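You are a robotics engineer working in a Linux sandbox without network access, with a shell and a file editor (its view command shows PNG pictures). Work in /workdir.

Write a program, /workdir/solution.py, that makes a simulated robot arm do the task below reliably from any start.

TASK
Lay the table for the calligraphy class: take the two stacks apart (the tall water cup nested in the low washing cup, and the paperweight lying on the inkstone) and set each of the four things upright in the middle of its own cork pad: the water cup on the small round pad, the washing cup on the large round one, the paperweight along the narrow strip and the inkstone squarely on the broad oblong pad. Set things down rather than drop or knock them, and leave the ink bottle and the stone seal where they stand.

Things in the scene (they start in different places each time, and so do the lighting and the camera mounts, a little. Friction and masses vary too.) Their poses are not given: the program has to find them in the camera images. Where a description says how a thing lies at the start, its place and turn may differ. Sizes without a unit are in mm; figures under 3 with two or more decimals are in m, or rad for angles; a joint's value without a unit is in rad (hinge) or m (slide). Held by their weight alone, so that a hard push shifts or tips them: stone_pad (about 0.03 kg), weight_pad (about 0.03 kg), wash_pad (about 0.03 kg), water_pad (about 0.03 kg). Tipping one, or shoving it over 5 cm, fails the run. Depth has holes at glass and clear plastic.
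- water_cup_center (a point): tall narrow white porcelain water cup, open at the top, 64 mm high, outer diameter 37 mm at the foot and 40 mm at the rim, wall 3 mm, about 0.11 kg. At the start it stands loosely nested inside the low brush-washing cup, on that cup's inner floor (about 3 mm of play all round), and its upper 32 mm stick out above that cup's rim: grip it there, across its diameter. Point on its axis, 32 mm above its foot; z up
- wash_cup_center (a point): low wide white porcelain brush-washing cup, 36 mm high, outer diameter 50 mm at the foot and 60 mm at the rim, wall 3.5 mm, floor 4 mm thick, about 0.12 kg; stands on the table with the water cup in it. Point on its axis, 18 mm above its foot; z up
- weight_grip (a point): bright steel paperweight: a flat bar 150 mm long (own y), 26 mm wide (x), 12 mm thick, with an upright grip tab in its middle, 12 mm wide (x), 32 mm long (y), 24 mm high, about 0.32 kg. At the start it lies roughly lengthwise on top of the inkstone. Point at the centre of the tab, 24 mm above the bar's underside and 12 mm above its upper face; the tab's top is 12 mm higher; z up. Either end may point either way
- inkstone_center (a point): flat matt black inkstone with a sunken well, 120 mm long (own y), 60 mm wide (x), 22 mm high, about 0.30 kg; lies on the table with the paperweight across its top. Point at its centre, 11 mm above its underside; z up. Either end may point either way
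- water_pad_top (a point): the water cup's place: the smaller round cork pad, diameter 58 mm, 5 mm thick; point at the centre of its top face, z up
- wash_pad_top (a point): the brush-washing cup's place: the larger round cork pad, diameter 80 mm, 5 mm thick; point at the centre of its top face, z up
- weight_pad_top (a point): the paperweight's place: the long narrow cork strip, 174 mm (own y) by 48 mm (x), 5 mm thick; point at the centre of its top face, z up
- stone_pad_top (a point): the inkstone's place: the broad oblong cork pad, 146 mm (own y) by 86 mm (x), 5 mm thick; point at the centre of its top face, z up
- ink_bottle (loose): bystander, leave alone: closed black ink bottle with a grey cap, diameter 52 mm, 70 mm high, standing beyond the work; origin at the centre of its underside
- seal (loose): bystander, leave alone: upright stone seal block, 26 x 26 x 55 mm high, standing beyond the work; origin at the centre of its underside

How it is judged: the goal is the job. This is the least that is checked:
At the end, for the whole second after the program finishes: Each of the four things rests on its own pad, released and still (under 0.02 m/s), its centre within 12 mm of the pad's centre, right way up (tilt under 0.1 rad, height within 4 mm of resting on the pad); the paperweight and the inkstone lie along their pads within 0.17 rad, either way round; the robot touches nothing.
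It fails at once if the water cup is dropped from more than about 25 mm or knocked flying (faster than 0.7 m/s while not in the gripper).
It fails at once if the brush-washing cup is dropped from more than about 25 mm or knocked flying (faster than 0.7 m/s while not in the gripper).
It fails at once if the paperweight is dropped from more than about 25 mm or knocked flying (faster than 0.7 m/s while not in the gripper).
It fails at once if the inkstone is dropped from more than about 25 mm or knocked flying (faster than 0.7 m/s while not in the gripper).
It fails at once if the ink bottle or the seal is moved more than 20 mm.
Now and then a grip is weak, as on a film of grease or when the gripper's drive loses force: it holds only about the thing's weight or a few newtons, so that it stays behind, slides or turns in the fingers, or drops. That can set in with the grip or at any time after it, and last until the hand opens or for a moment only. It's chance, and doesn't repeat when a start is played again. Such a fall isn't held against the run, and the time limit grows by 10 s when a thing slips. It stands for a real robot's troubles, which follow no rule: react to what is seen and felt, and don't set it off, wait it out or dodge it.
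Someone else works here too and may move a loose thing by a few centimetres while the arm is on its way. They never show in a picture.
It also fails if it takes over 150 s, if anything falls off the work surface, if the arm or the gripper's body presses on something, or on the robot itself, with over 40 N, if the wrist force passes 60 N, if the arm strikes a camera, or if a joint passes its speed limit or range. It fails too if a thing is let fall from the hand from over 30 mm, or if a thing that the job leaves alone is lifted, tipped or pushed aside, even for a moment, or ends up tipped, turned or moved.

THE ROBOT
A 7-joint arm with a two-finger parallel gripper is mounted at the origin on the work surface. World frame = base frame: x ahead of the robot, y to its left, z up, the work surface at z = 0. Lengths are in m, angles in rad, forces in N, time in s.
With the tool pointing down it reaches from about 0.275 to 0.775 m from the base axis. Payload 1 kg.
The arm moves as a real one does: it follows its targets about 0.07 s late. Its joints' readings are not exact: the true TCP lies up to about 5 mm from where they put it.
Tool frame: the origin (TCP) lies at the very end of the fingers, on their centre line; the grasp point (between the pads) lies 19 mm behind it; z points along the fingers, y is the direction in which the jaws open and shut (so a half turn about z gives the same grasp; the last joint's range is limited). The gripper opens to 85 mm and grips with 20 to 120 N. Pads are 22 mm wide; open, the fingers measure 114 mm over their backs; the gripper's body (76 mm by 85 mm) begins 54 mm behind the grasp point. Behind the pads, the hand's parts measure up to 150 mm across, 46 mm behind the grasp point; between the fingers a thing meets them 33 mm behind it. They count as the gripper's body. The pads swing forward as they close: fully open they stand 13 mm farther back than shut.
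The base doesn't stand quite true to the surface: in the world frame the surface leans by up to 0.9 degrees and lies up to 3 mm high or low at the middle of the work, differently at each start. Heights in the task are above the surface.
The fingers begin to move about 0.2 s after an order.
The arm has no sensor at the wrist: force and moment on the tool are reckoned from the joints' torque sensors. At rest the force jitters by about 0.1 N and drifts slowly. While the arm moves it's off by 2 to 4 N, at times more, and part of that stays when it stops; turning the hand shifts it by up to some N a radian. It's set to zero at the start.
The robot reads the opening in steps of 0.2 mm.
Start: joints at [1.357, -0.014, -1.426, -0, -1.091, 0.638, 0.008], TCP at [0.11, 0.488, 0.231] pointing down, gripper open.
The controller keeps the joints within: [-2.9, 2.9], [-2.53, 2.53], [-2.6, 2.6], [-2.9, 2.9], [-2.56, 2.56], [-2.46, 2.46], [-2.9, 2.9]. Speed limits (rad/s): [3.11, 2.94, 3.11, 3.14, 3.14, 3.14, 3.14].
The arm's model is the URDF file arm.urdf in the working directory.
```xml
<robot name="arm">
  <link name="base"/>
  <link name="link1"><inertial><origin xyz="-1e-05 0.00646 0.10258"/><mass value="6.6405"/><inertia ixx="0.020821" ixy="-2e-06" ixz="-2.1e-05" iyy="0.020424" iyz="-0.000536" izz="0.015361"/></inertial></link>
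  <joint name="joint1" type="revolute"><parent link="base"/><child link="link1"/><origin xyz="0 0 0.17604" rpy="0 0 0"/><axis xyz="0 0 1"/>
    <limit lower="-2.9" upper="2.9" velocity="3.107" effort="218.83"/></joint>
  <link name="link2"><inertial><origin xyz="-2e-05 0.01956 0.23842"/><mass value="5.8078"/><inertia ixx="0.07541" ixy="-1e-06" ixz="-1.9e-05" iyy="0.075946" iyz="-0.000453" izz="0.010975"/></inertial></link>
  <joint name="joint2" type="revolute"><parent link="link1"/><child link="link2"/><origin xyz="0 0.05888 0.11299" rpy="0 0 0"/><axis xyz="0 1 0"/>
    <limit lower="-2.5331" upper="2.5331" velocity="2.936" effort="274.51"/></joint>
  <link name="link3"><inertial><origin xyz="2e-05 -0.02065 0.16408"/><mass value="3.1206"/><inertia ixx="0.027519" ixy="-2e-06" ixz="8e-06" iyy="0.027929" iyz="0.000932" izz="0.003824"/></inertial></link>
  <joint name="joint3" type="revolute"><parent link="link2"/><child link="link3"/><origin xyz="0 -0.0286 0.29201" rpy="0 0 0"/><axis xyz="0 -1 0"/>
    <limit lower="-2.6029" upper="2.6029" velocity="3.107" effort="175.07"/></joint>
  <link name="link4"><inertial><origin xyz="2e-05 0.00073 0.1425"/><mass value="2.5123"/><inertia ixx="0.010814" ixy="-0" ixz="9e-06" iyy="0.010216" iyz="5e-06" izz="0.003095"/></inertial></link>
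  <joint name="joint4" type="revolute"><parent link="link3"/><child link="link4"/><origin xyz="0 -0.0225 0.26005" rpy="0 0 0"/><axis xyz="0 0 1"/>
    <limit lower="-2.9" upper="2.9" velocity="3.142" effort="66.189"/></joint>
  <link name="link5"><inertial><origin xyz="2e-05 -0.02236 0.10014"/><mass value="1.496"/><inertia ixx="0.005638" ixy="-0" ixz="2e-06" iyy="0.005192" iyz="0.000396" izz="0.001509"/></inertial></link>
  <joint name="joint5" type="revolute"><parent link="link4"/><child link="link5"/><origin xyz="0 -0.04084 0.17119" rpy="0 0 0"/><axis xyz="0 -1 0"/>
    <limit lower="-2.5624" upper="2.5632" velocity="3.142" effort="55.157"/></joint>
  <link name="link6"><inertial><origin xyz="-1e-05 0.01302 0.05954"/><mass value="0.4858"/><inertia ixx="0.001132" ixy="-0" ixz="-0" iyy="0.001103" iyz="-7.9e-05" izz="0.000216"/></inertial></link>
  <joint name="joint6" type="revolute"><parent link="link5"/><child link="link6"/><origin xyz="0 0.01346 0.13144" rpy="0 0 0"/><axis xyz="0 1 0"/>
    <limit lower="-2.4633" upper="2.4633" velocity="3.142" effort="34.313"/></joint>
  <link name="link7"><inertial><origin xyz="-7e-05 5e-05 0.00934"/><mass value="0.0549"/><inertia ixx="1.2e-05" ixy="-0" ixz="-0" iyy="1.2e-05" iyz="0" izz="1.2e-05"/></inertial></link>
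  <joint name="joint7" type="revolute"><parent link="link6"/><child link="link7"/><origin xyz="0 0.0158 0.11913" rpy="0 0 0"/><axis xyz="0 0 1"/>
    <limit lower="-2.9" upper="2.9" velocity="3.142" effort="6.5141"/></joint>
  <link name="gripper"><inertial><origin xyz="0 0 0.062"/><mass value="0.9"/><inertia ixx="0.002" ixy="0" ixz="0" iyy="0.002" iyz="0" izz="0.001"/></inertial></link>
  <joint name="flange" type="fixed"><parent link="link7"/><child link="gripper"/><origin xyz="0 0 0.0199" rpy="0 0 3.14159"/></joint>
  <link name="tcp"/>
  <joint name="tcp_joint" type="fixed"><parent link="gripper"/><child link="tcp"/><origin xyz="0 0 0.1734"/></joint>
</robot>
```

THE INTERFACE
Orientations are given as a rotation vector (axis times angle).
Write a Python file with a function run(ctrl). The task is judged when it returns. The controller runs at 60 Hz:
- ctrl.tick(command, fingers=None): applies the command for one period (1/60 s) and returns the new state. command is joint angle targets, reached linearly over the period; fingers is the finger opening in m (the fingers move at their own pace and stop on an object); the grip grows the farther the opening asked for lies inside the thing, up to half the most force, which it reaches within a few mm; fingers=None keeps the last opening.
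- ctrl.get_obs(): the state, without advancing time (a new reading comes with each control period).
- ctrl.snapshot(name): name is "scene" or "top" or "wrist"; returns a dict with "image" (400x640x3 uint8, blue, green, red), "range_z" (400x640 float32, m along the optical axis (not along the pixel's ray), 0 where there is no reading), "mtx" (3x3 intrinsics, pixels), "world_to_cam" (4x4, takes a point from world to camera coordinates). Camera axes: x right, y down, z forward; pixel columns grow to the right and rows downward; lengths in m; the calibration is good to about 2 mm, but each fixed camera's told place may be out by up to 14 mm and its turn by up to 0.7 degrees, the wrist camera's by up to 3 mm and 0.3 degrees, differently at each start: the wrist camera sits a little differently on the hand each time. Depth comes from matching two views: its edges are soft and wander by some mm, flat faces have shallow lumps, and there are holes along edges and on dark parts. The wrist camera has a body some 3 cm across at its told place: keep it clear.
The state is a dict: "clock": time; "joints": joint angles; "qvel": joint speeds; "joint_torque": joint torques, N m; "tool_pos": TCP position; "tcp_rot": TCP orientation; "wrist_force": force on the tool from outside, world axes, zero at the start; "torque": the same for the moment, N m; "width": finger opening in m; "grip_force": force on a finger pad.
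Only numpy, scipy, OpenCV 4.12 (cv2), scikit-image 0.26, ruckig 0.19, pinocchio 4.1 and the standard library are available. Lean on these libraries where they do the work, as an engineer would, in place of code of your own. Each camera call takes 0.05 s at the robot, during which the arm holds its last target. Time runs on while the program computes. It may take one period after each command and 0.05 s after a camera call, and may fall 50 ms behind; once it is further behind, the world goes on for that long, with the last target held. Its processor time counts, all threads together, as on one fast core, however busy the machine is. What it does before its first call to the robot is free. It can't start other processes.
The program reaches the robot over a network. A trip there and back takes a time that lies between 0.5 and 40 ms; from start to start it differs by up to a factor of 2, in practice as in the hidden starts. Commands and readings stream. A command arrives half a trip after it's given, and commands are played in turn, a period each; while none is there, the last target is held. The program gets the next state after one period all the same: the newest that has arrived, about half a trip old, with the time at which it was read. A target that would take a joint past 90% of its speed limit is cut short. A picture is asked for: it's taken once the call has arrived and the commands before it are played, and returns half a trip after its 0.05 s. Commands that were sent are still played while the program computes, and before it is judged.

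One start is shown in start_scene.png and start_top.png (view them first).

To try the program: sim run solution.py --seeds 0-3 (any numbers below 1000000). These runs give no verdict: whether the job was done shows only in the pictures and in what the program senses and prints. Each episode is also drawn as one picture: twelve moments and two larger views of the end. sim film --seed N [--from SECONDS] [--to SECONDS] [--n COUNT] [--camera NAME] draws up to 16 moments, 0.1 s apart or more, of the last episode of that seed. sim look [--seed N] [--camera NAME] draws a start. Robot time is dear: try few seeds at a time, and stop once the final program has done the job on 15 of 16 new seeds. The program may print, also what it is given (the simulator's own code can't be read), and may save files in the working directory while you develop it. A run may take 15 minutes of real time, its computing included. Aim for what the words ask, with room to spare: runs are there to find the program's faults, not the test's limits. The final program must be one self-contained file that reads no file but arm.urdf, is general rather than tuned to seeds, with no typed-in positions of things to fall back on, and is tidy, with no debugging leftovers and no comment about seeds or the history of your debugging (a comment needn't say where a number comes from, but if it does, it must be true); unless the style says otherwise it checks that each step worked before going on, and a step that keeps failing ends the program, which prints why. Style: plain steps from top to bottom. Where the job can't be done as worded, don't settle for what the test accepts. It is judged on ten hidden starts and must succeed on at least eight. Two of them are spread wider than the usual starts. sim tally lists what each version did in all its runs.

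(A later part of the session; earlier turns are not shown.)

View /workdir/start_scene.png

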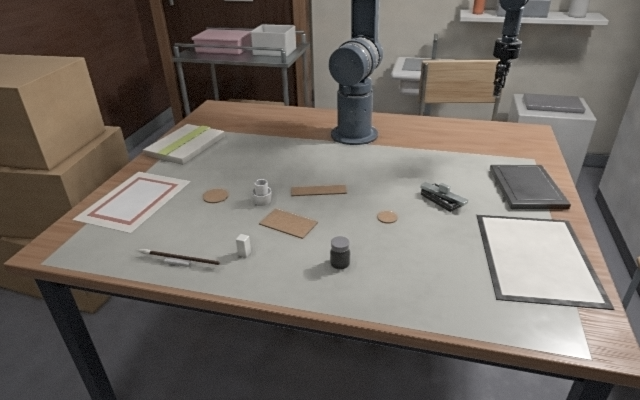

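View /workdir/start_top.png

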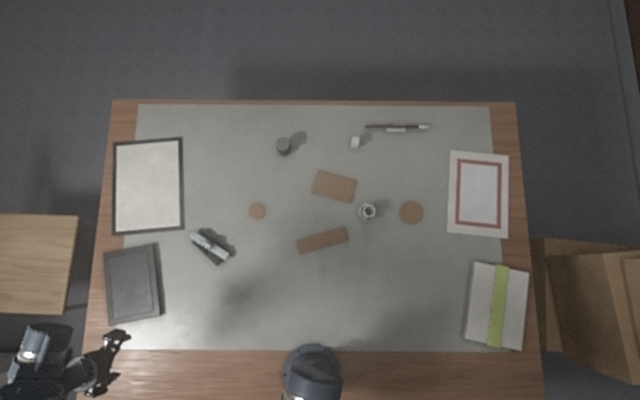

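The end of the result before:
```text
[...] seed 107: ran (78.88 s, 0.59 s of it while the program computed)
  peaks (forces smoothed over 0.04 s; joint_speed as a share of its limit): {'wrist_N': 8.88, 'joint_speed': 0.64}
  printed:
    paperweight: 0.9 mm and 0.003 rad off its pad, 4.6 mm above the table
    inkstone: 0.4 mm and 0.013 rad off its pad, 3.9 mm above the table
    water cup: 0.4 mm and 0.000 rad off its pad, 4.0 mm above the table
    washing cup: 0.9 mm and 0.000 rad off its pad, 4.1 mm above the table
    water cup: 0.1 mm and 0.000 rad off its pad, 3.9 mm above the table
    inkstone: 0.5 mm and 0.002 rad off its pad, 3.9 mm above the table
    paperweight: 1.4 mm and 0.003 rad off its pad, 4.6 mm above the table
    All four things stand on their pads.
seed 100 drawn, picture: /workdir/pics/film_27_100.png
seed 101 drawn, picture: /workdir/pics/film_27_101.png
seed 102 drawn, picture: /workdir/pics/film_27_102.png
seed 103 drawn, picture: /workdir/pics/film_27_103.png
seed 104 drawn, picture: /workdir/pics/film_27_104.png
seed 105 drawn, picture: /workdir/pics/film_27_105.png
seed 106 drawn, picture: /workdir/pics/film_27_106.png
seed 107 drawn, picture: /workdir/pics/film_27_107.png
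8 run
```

```bash
cd /workdir; sim run solution.py --seeds 108-115; python3 - <<'E'
import cv2,glob,numpy as np
ims=[]
for s in range(100,116):
    I=cv2.imread(sorted(glob.glob(f'pics/film_*_{s}.png'))[-1])
    a=cv2.resize(I[450:675,900:1200][50:190,30:280],(600,336),interpolation=cv2.INTER_CUBIC);b=cv2.resize(I[675:,600:][110:360,90:510],(600,357),interpolation=cv2.INTER_CUBIC)
    c=np.vstack([a,b]);cv2.putText(c,str(s),(5,25),0,.9,(0,255,255),2);ims.append(c)
for k in(0,1):cv2.imwrite(f'm{k}.png',np.vstack([np.hstack(ims[8*k+i:8*k+i+4]) for i in(0,4)]))
E
```

View /workdir/m0.png

View /workdir/m1.png

```text
seed 108: ran (73.29 s, 0.85 s of it while the program computed)
  peaks (forces smoothed over 0.04 s; joint_speed as a share of its limit): {'wrist_N': 8.33, 'joint_speed': 0.41}; upsets: ['water_pad was moved 27 mm at 7.3 s']
  printed:
    paperweight: 0.9 mm and 0.002 rad off its pad, 4.9 mm above the table
    inkstone: 0.8 mm and 0.002 rad off its pad, 3.9 mm above the table
    water cup: 0.2 mm and 0.000 rad off its pad, 4.3 mm above the table
    washing cup: 0.6 mm and 0.000 rad off its pad, 4.2 mm above the table
    water cup: 0.4 mm and 0.000 rad off its pad, 4.4 mm above the table
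    inkstone: 1.0 mm and 0.005 rad off its pad, 3.9 mm above the table
    paperweight: 1.2 mm and 0.002 rad off its pad, 4.8 mm above the table
    All four things stand on their pads.
seed 109: ran (72.79 s, 1.26 s of it while the program computed)
  peaks (forces smoothed over 0.04 s; joint_speed as a share of its limit): {'wrist_N': 7.62, 'joint_speed': 0.61}
  printed:
    paperweight: 0.9 mm and 0.003 rad off its pad, 4.8 mm above the table
    inkstone: 2.6 mm and 0.002 rad off its pad, 3.8 mm above the table
    water cup: 0.9 mm and 0.000 rad off its pad, 4.3 mm above the table
    washing cup: 0.6 mm and 0.000 rad off its pad, 4.3 mm above the table
    water cup: 1.1 mm and 0.000 rad off its pad, 4.3 mm above the table
    inkstone: 3.0 mm and 0.006 rad off its pad, 3.9 mm above the table
    paperweight: 0.8 mm and 0.004 rad off its pad, 4.8 mm above the table
    All four things stand on their pads.
seed 110: ran (72.72 s, 1.25 s of it while the program computed)
  peaks (forces smoothed over 0.04 s; joint_speed as a share of its limit): {'wrist_N': 7.29, 'joint_speed': 0.61}
  printed:
    paperweight: 1.0 mm and 0.000 rad off its pad, 4.8 mm above the table
    inkstone: 2.4 mm and 0.002 rad off its pad, 3.8 mm above the table
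    water cup: 0.6 mm and 0.000 rad off its pad, 4.4 mm above the table
    washing cup: 0.2 mm and 0.000 rad off its pad, 4.3 mm above the table
    water cup: 0.4 mm and 0.000 rad off its pad, 4.3 mm above the table
    inkstone: 2.2 mm and 0.004 rad off its pad, 3.9 mm above the table
    paperweight: 0.8 mm and 0.006 rad off its pad, 4.8 mm above the table
    All four things stand on their pads.
seed 111: ran (71.63 s, 1.54 s of it while the program computed)
  peaks (forces smoothed over 0.04 s; joint_speed as a share of its limit): {'wrist_N': 8.81, 'joint_speed': 0.61}
  printed:
    paperweight: 2.8 mm and 0.017 rad off its pad, 4.8 mm above the table
    inkstone: 0.5 mm and 0.009 rad off its pad, 4.1 mm above the table
    water cup: 0.8 mm and 0.000 rad off its pad, 4.3 mm above the table
    washing cup: 0.9 mm and 0.000 rad off its pad, 4.3 mm above the table
    water cup: 0.7 mm and 0.000 rad off its pad, 4.3 mm above the table
    inkstone: 0.7 mm and 0.013 rad off its pad, 4.1 mm above the table
    paperweight: 2.7 mm and 0.013 rad off its pad, 4.8 mm above the table
    All four things stand on their pads.
seed 112: ran (76.82 s, 0.82 s of it while the program computed)
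  peaks (forces smoothed over 0.04 s; joint_speed as a share of its limit): {'wrist_N': 5.78, 'joint_speed': 0.67}
  printed:
    paperweight: 2.1 mm and 0.001 rad off its pad, 4.6 mm above the table
    inkstone: 0.3 mm and 0.012 rad off its pad, 4.0 mm above the table
    water cup: 0.7 mm and 0.000 rad off its pad, 4.0 mm above the table
    washing cup: 0.8 mm and 0.000 rad off its pad, 4.1 mm above the table
    water cup: 0.7 mm and 0.000 rad off its pad, 4.0 mm above the table
    inkstone: 0.4 mm and 0.006 rad off its pad, 3.9 mm above the table
    paperweight: 2.4 mm and 0.006 rad off its pad, 4.7 mm above the table
    All four things stand on their pads.
seed 113: ran (73.79 s, 0.89 s of it while the program computed)
  peaks (forces smoothed over 0.04 s; joint_speed as a share of its limit): {'wrist_N': 15.8, 'joint_speed': 0.67}
  printed:
    paperweight: 0.9 mm and 0.002 rad off its pad, 4.8 mm above the table
    inkstone: 1.9 mm and 0.004 rad off its pad, 4.0 mm above the table
    water cup: 0.4 mm and 0.000 rad off its pad, 4.2 mm above the table
    washing cup: 0.4 mm and 0.000 rad off its pad, 4.3 mm above the table
    water cup: 0.3 mm and 0.000 rad off its pad, 4.2 mm above the table
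    inkstone: 2.0 mm and 0.001 rad off its pad, 3.9 mm above the table
    paperweight: 1.0 mm and 0.002 rad off its pad, 4.8 mm above the table
    All four things stand on their pads.
seed 114: ran (71.41 s, 0.56 s of it while the program computed)
  peaks (forces smoothed over 0.04 s; joint_speed as a share of its limit): {'wrist_N': 7.9, 'joint_speed': 0.61}
  printed:
    paperweight: 0.9 mm and 0.002 rad off its pad, 4.9 mm above the table
    inkstone: 3.2 mm and 0.005 rad off its pad, 4.0 mm above the table
    water cup: 0.6 mm and 0.000 rad off its pad, 4.2 mm above the table
    washing cup: 1.3 mm and 0.000 rad off its pad, 4.2 mm above the table
    water cup: 0.3 mm and 0.000 rad off its pad, 4.2 mm above the table
    inkstone: 3.0 mm and 0.007 rad off its pad, 4.0 mm above the table
    paperweight: 1.2 mm and 0.002 rad off its pad, 4.8 mm above the table
    All four things stand on their pads.
seed 115: ran (78.78 s, 0.99 s of it while the program computed)
  peaks (forces smoothed over 0.04 s; joint_speed as a share of its limit): {'wrist_N': 10.8, 'joint_speed': 0.61}
  printed:
    paperweight: 0.1 mm and 0.002 rad off its pad, 4.6 mm above the table
    inkstone: 1.1 mm and 0.000 rad off its pad, 3.9 mm above the table
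    water cup: 1.7 mm and 0.000 rad off its pad, 4.0 mm above the table
    washing cup: 0.8 mm and 0.000 rad off its pad, 4.1 mm above the table
    water cup: 1.5 mm and 0.000 rad off its pad, 3.9 mm above the table
    inkstone: 1.4 mm and 0.000 rad off its pad, 4.0 mm above the table
    paperweight: 0.3 mm and 0.002 rad off its pad, 4.7 mm above the table
    All four things stand on their pads.
seed 108 drawn, picture: /workdir/pics/film_35_108.png
seed 109 drawn, picture: /workdir/pics/film_35_109.png
seed 110 drawn, picture: /workdir/pics/film_35_110.png
seed 111 drawn, picture: /workdir/pics/film_35_111.png
seed 112 drawn, picture: /workdir/pics/film_35_112.png
seed 113 drawn, picture: /workdir/pics/film_35_113.png
seed 114 drawn, picture: /workdir/pics/film_35_114.png
seed 115 drawn, picture: /workdir/pics/film_35_115.png
8 run
```

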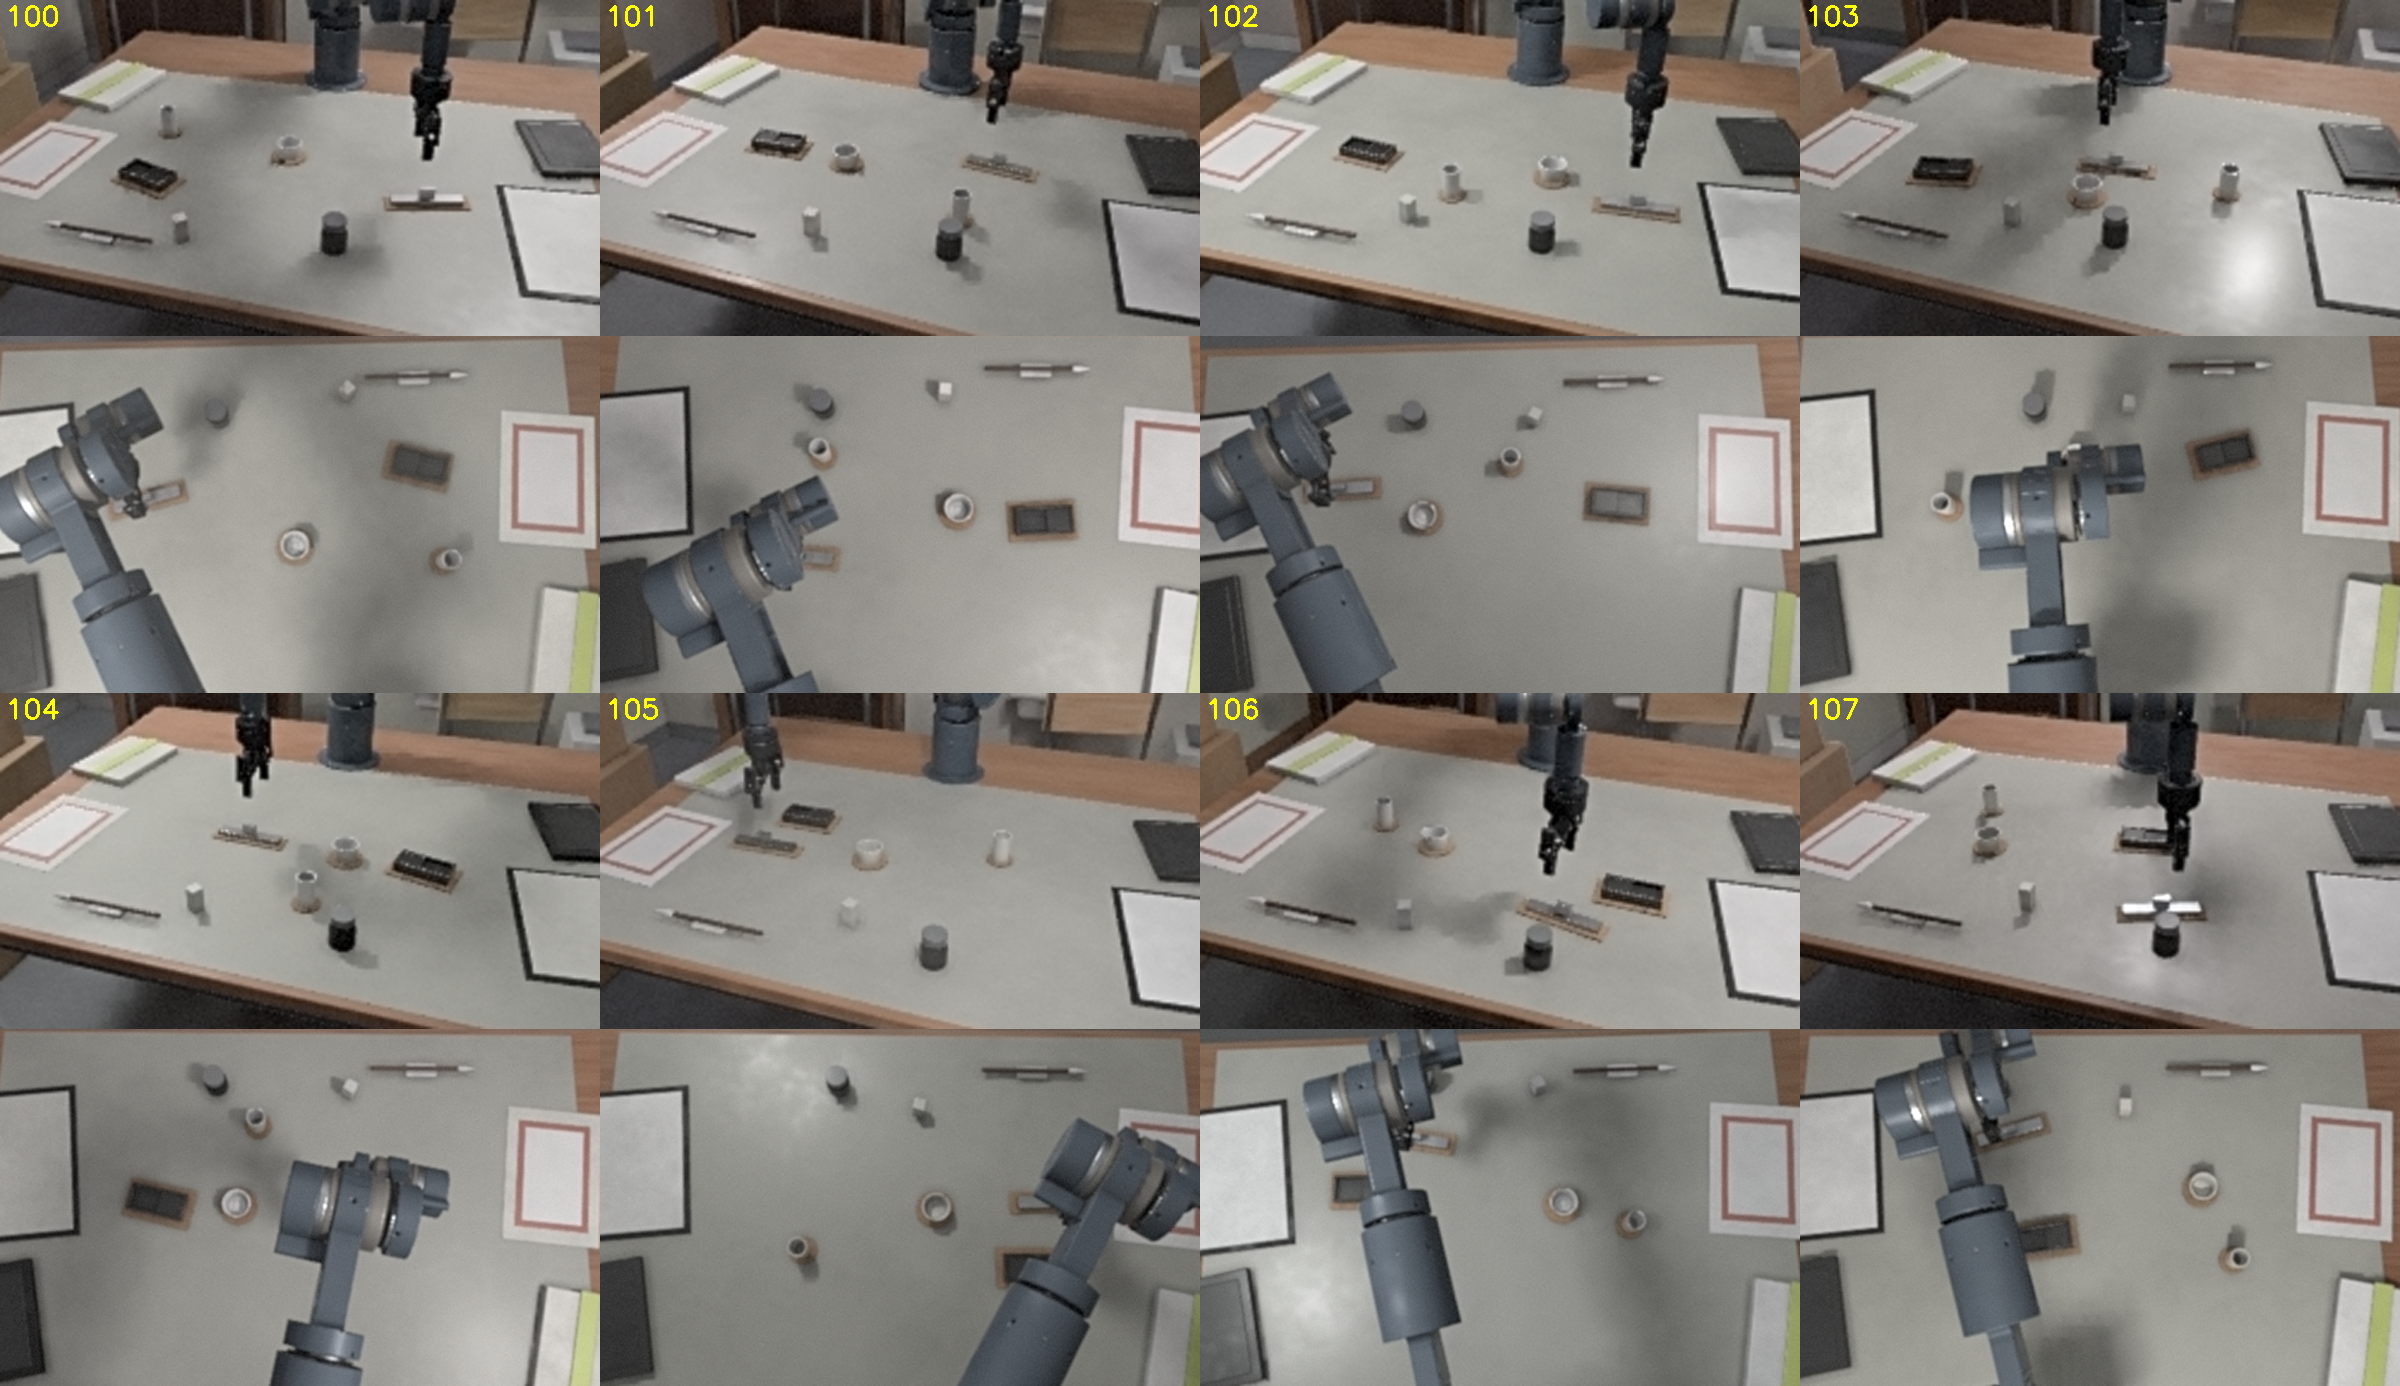

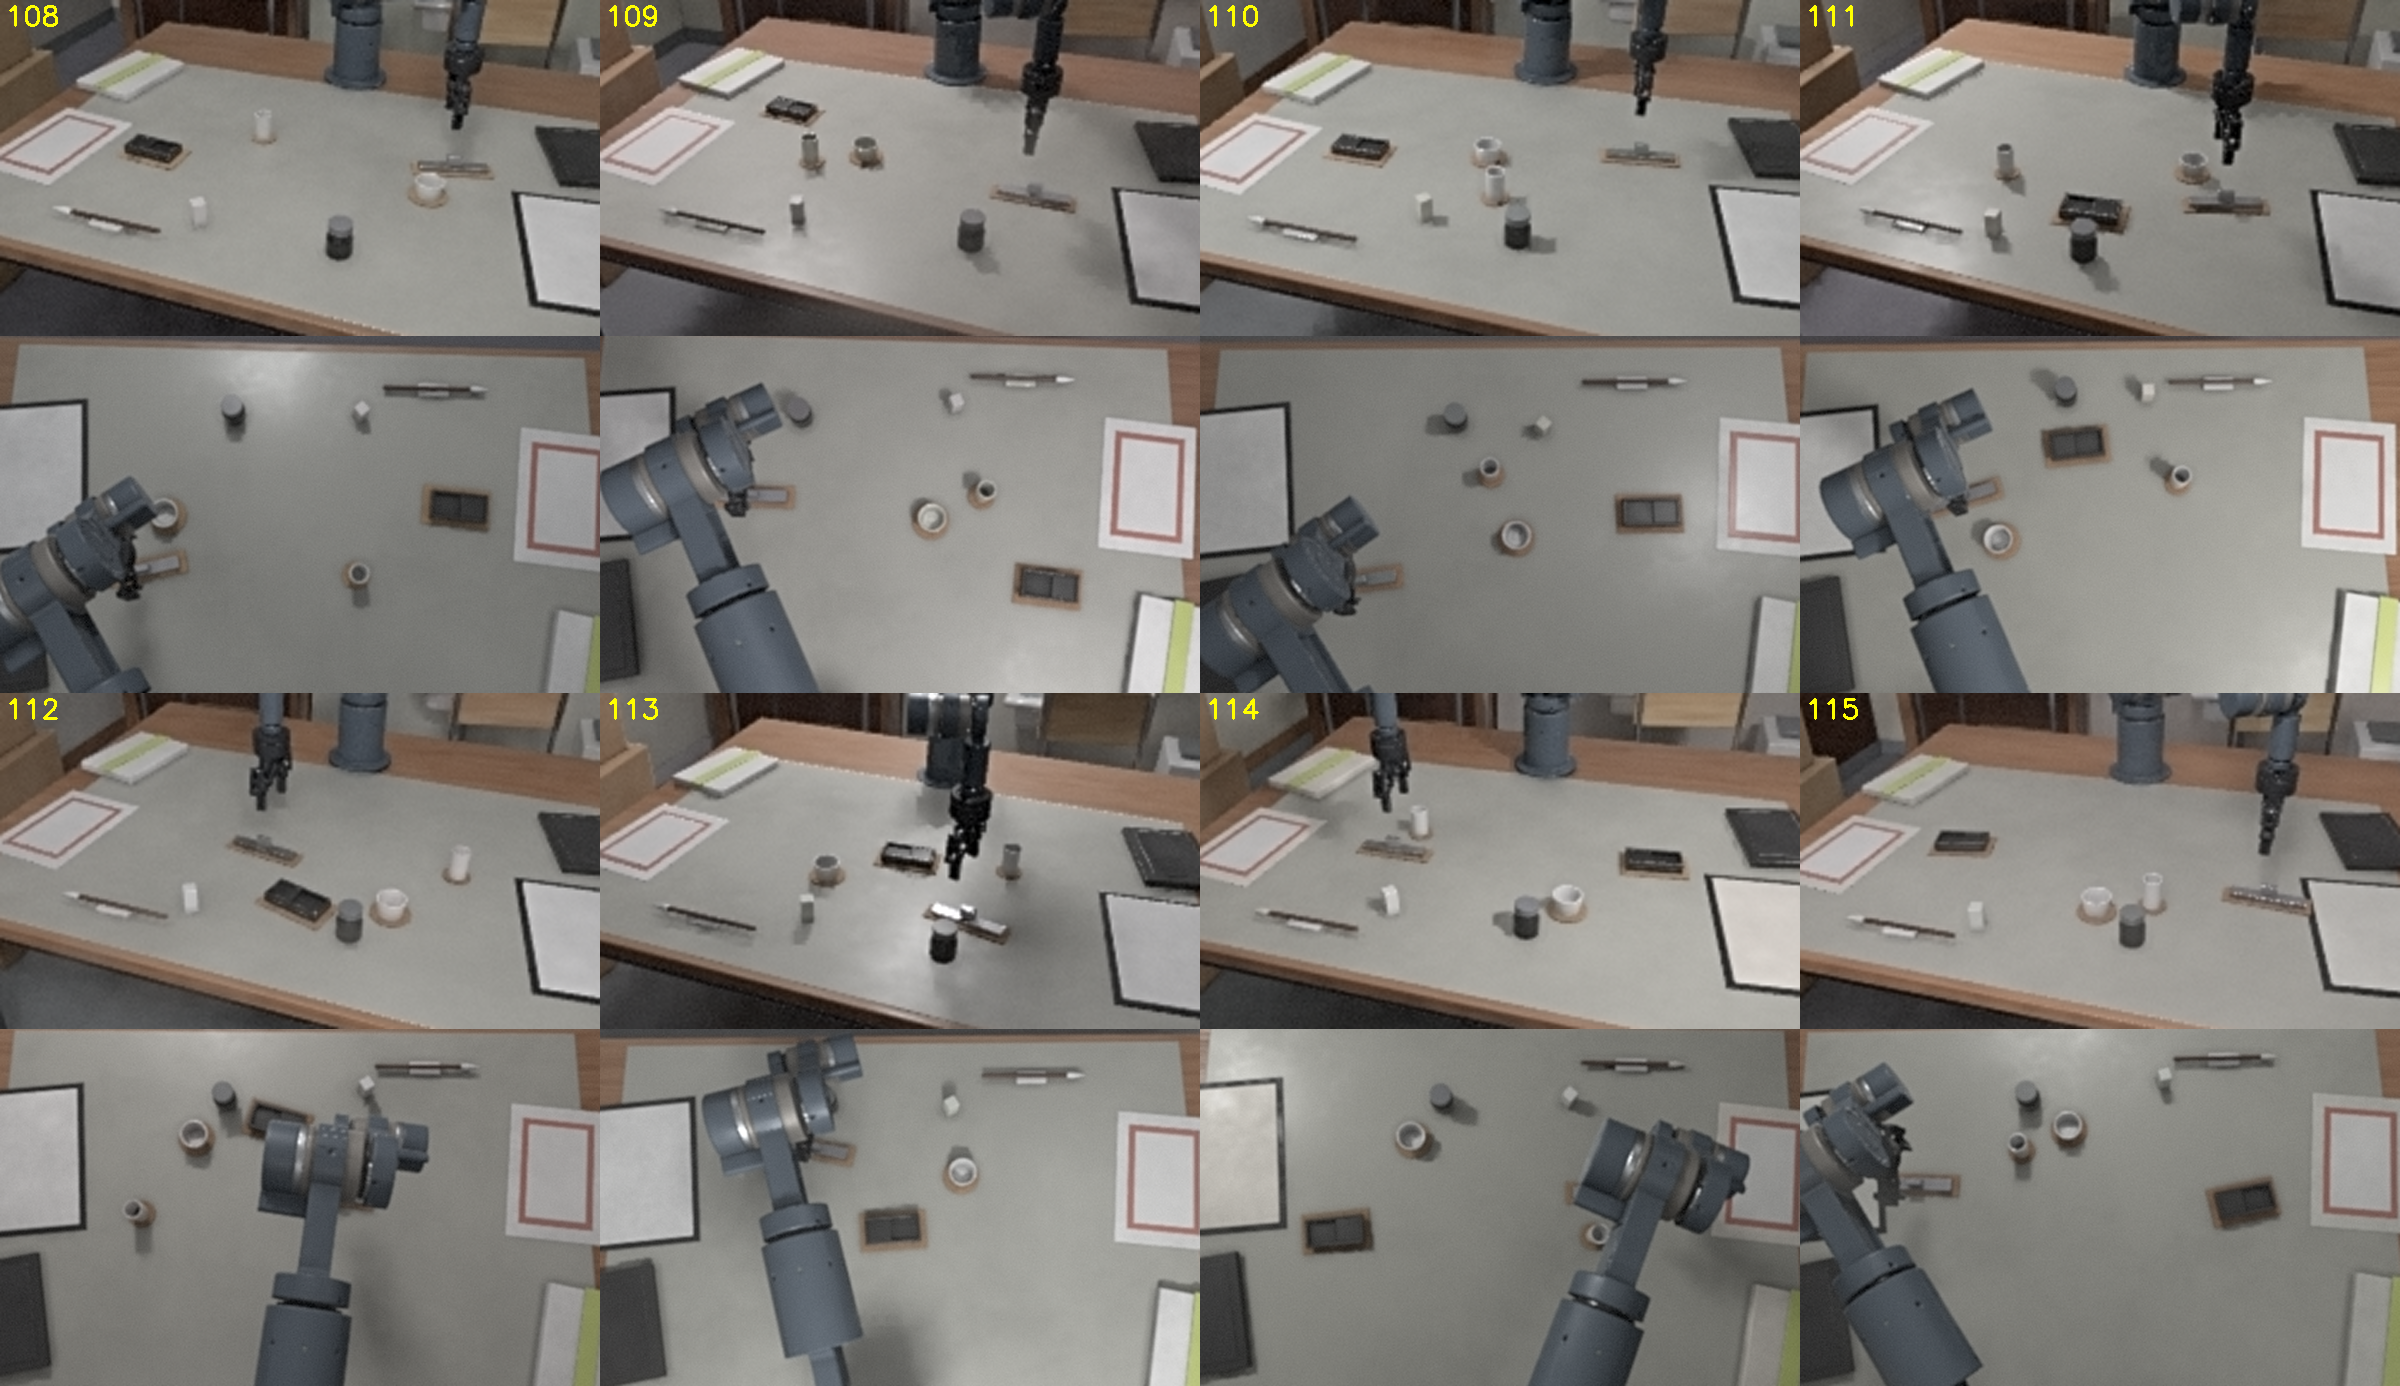

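```bash
cd /workdir; sim tally; rm -rf data __pycache__ a.py collect.py dev.py devtail.py g.py inj.py inject*.py p.py t.py t2.py t3.py t4.py v.py m*.png p*.png; ls; grep -n -i "seed\|debug\|pickle\|open(" solution.py
```

```text
version 1, collect.py: 2 runs, on seeds 2-3; peak wrist force 1 N, highest fall 0 mm, largest shift of a thing to be left alone 0 mm
version 2, dev.py: 2 runs, on seeds 0-1; peak wrist force 31 N, highest fall 0 mm, largest shift of a thing to be left alone 0 mm
version 3, dev.py: 8 runs, on seeds 2-9; peak wrist force 32 N, highest fall 1 mm, largest shift of a thing to be left alone 0 mm
version 4, inj.py: 4 runs, on seeds 10-13; peak wrist force 38 N, highest fall 24 mm, largest shift of a thing to be left alone 0 mm
version 5, inj.py: 3 runs, on seeds 13-15; peak wrist force 34 N, highest fall 1 mm, largest shift of a thing to be left alone 0 mm
version 6, solution.py as it stands: 16 runs, on seeds 100-115; peak wrist force 18 N, highest fall 0 mm, largest shift of a thing to be left alone 0 mm
arm.urdf
pics
solution.py
start_scene.png
start_top.png
```

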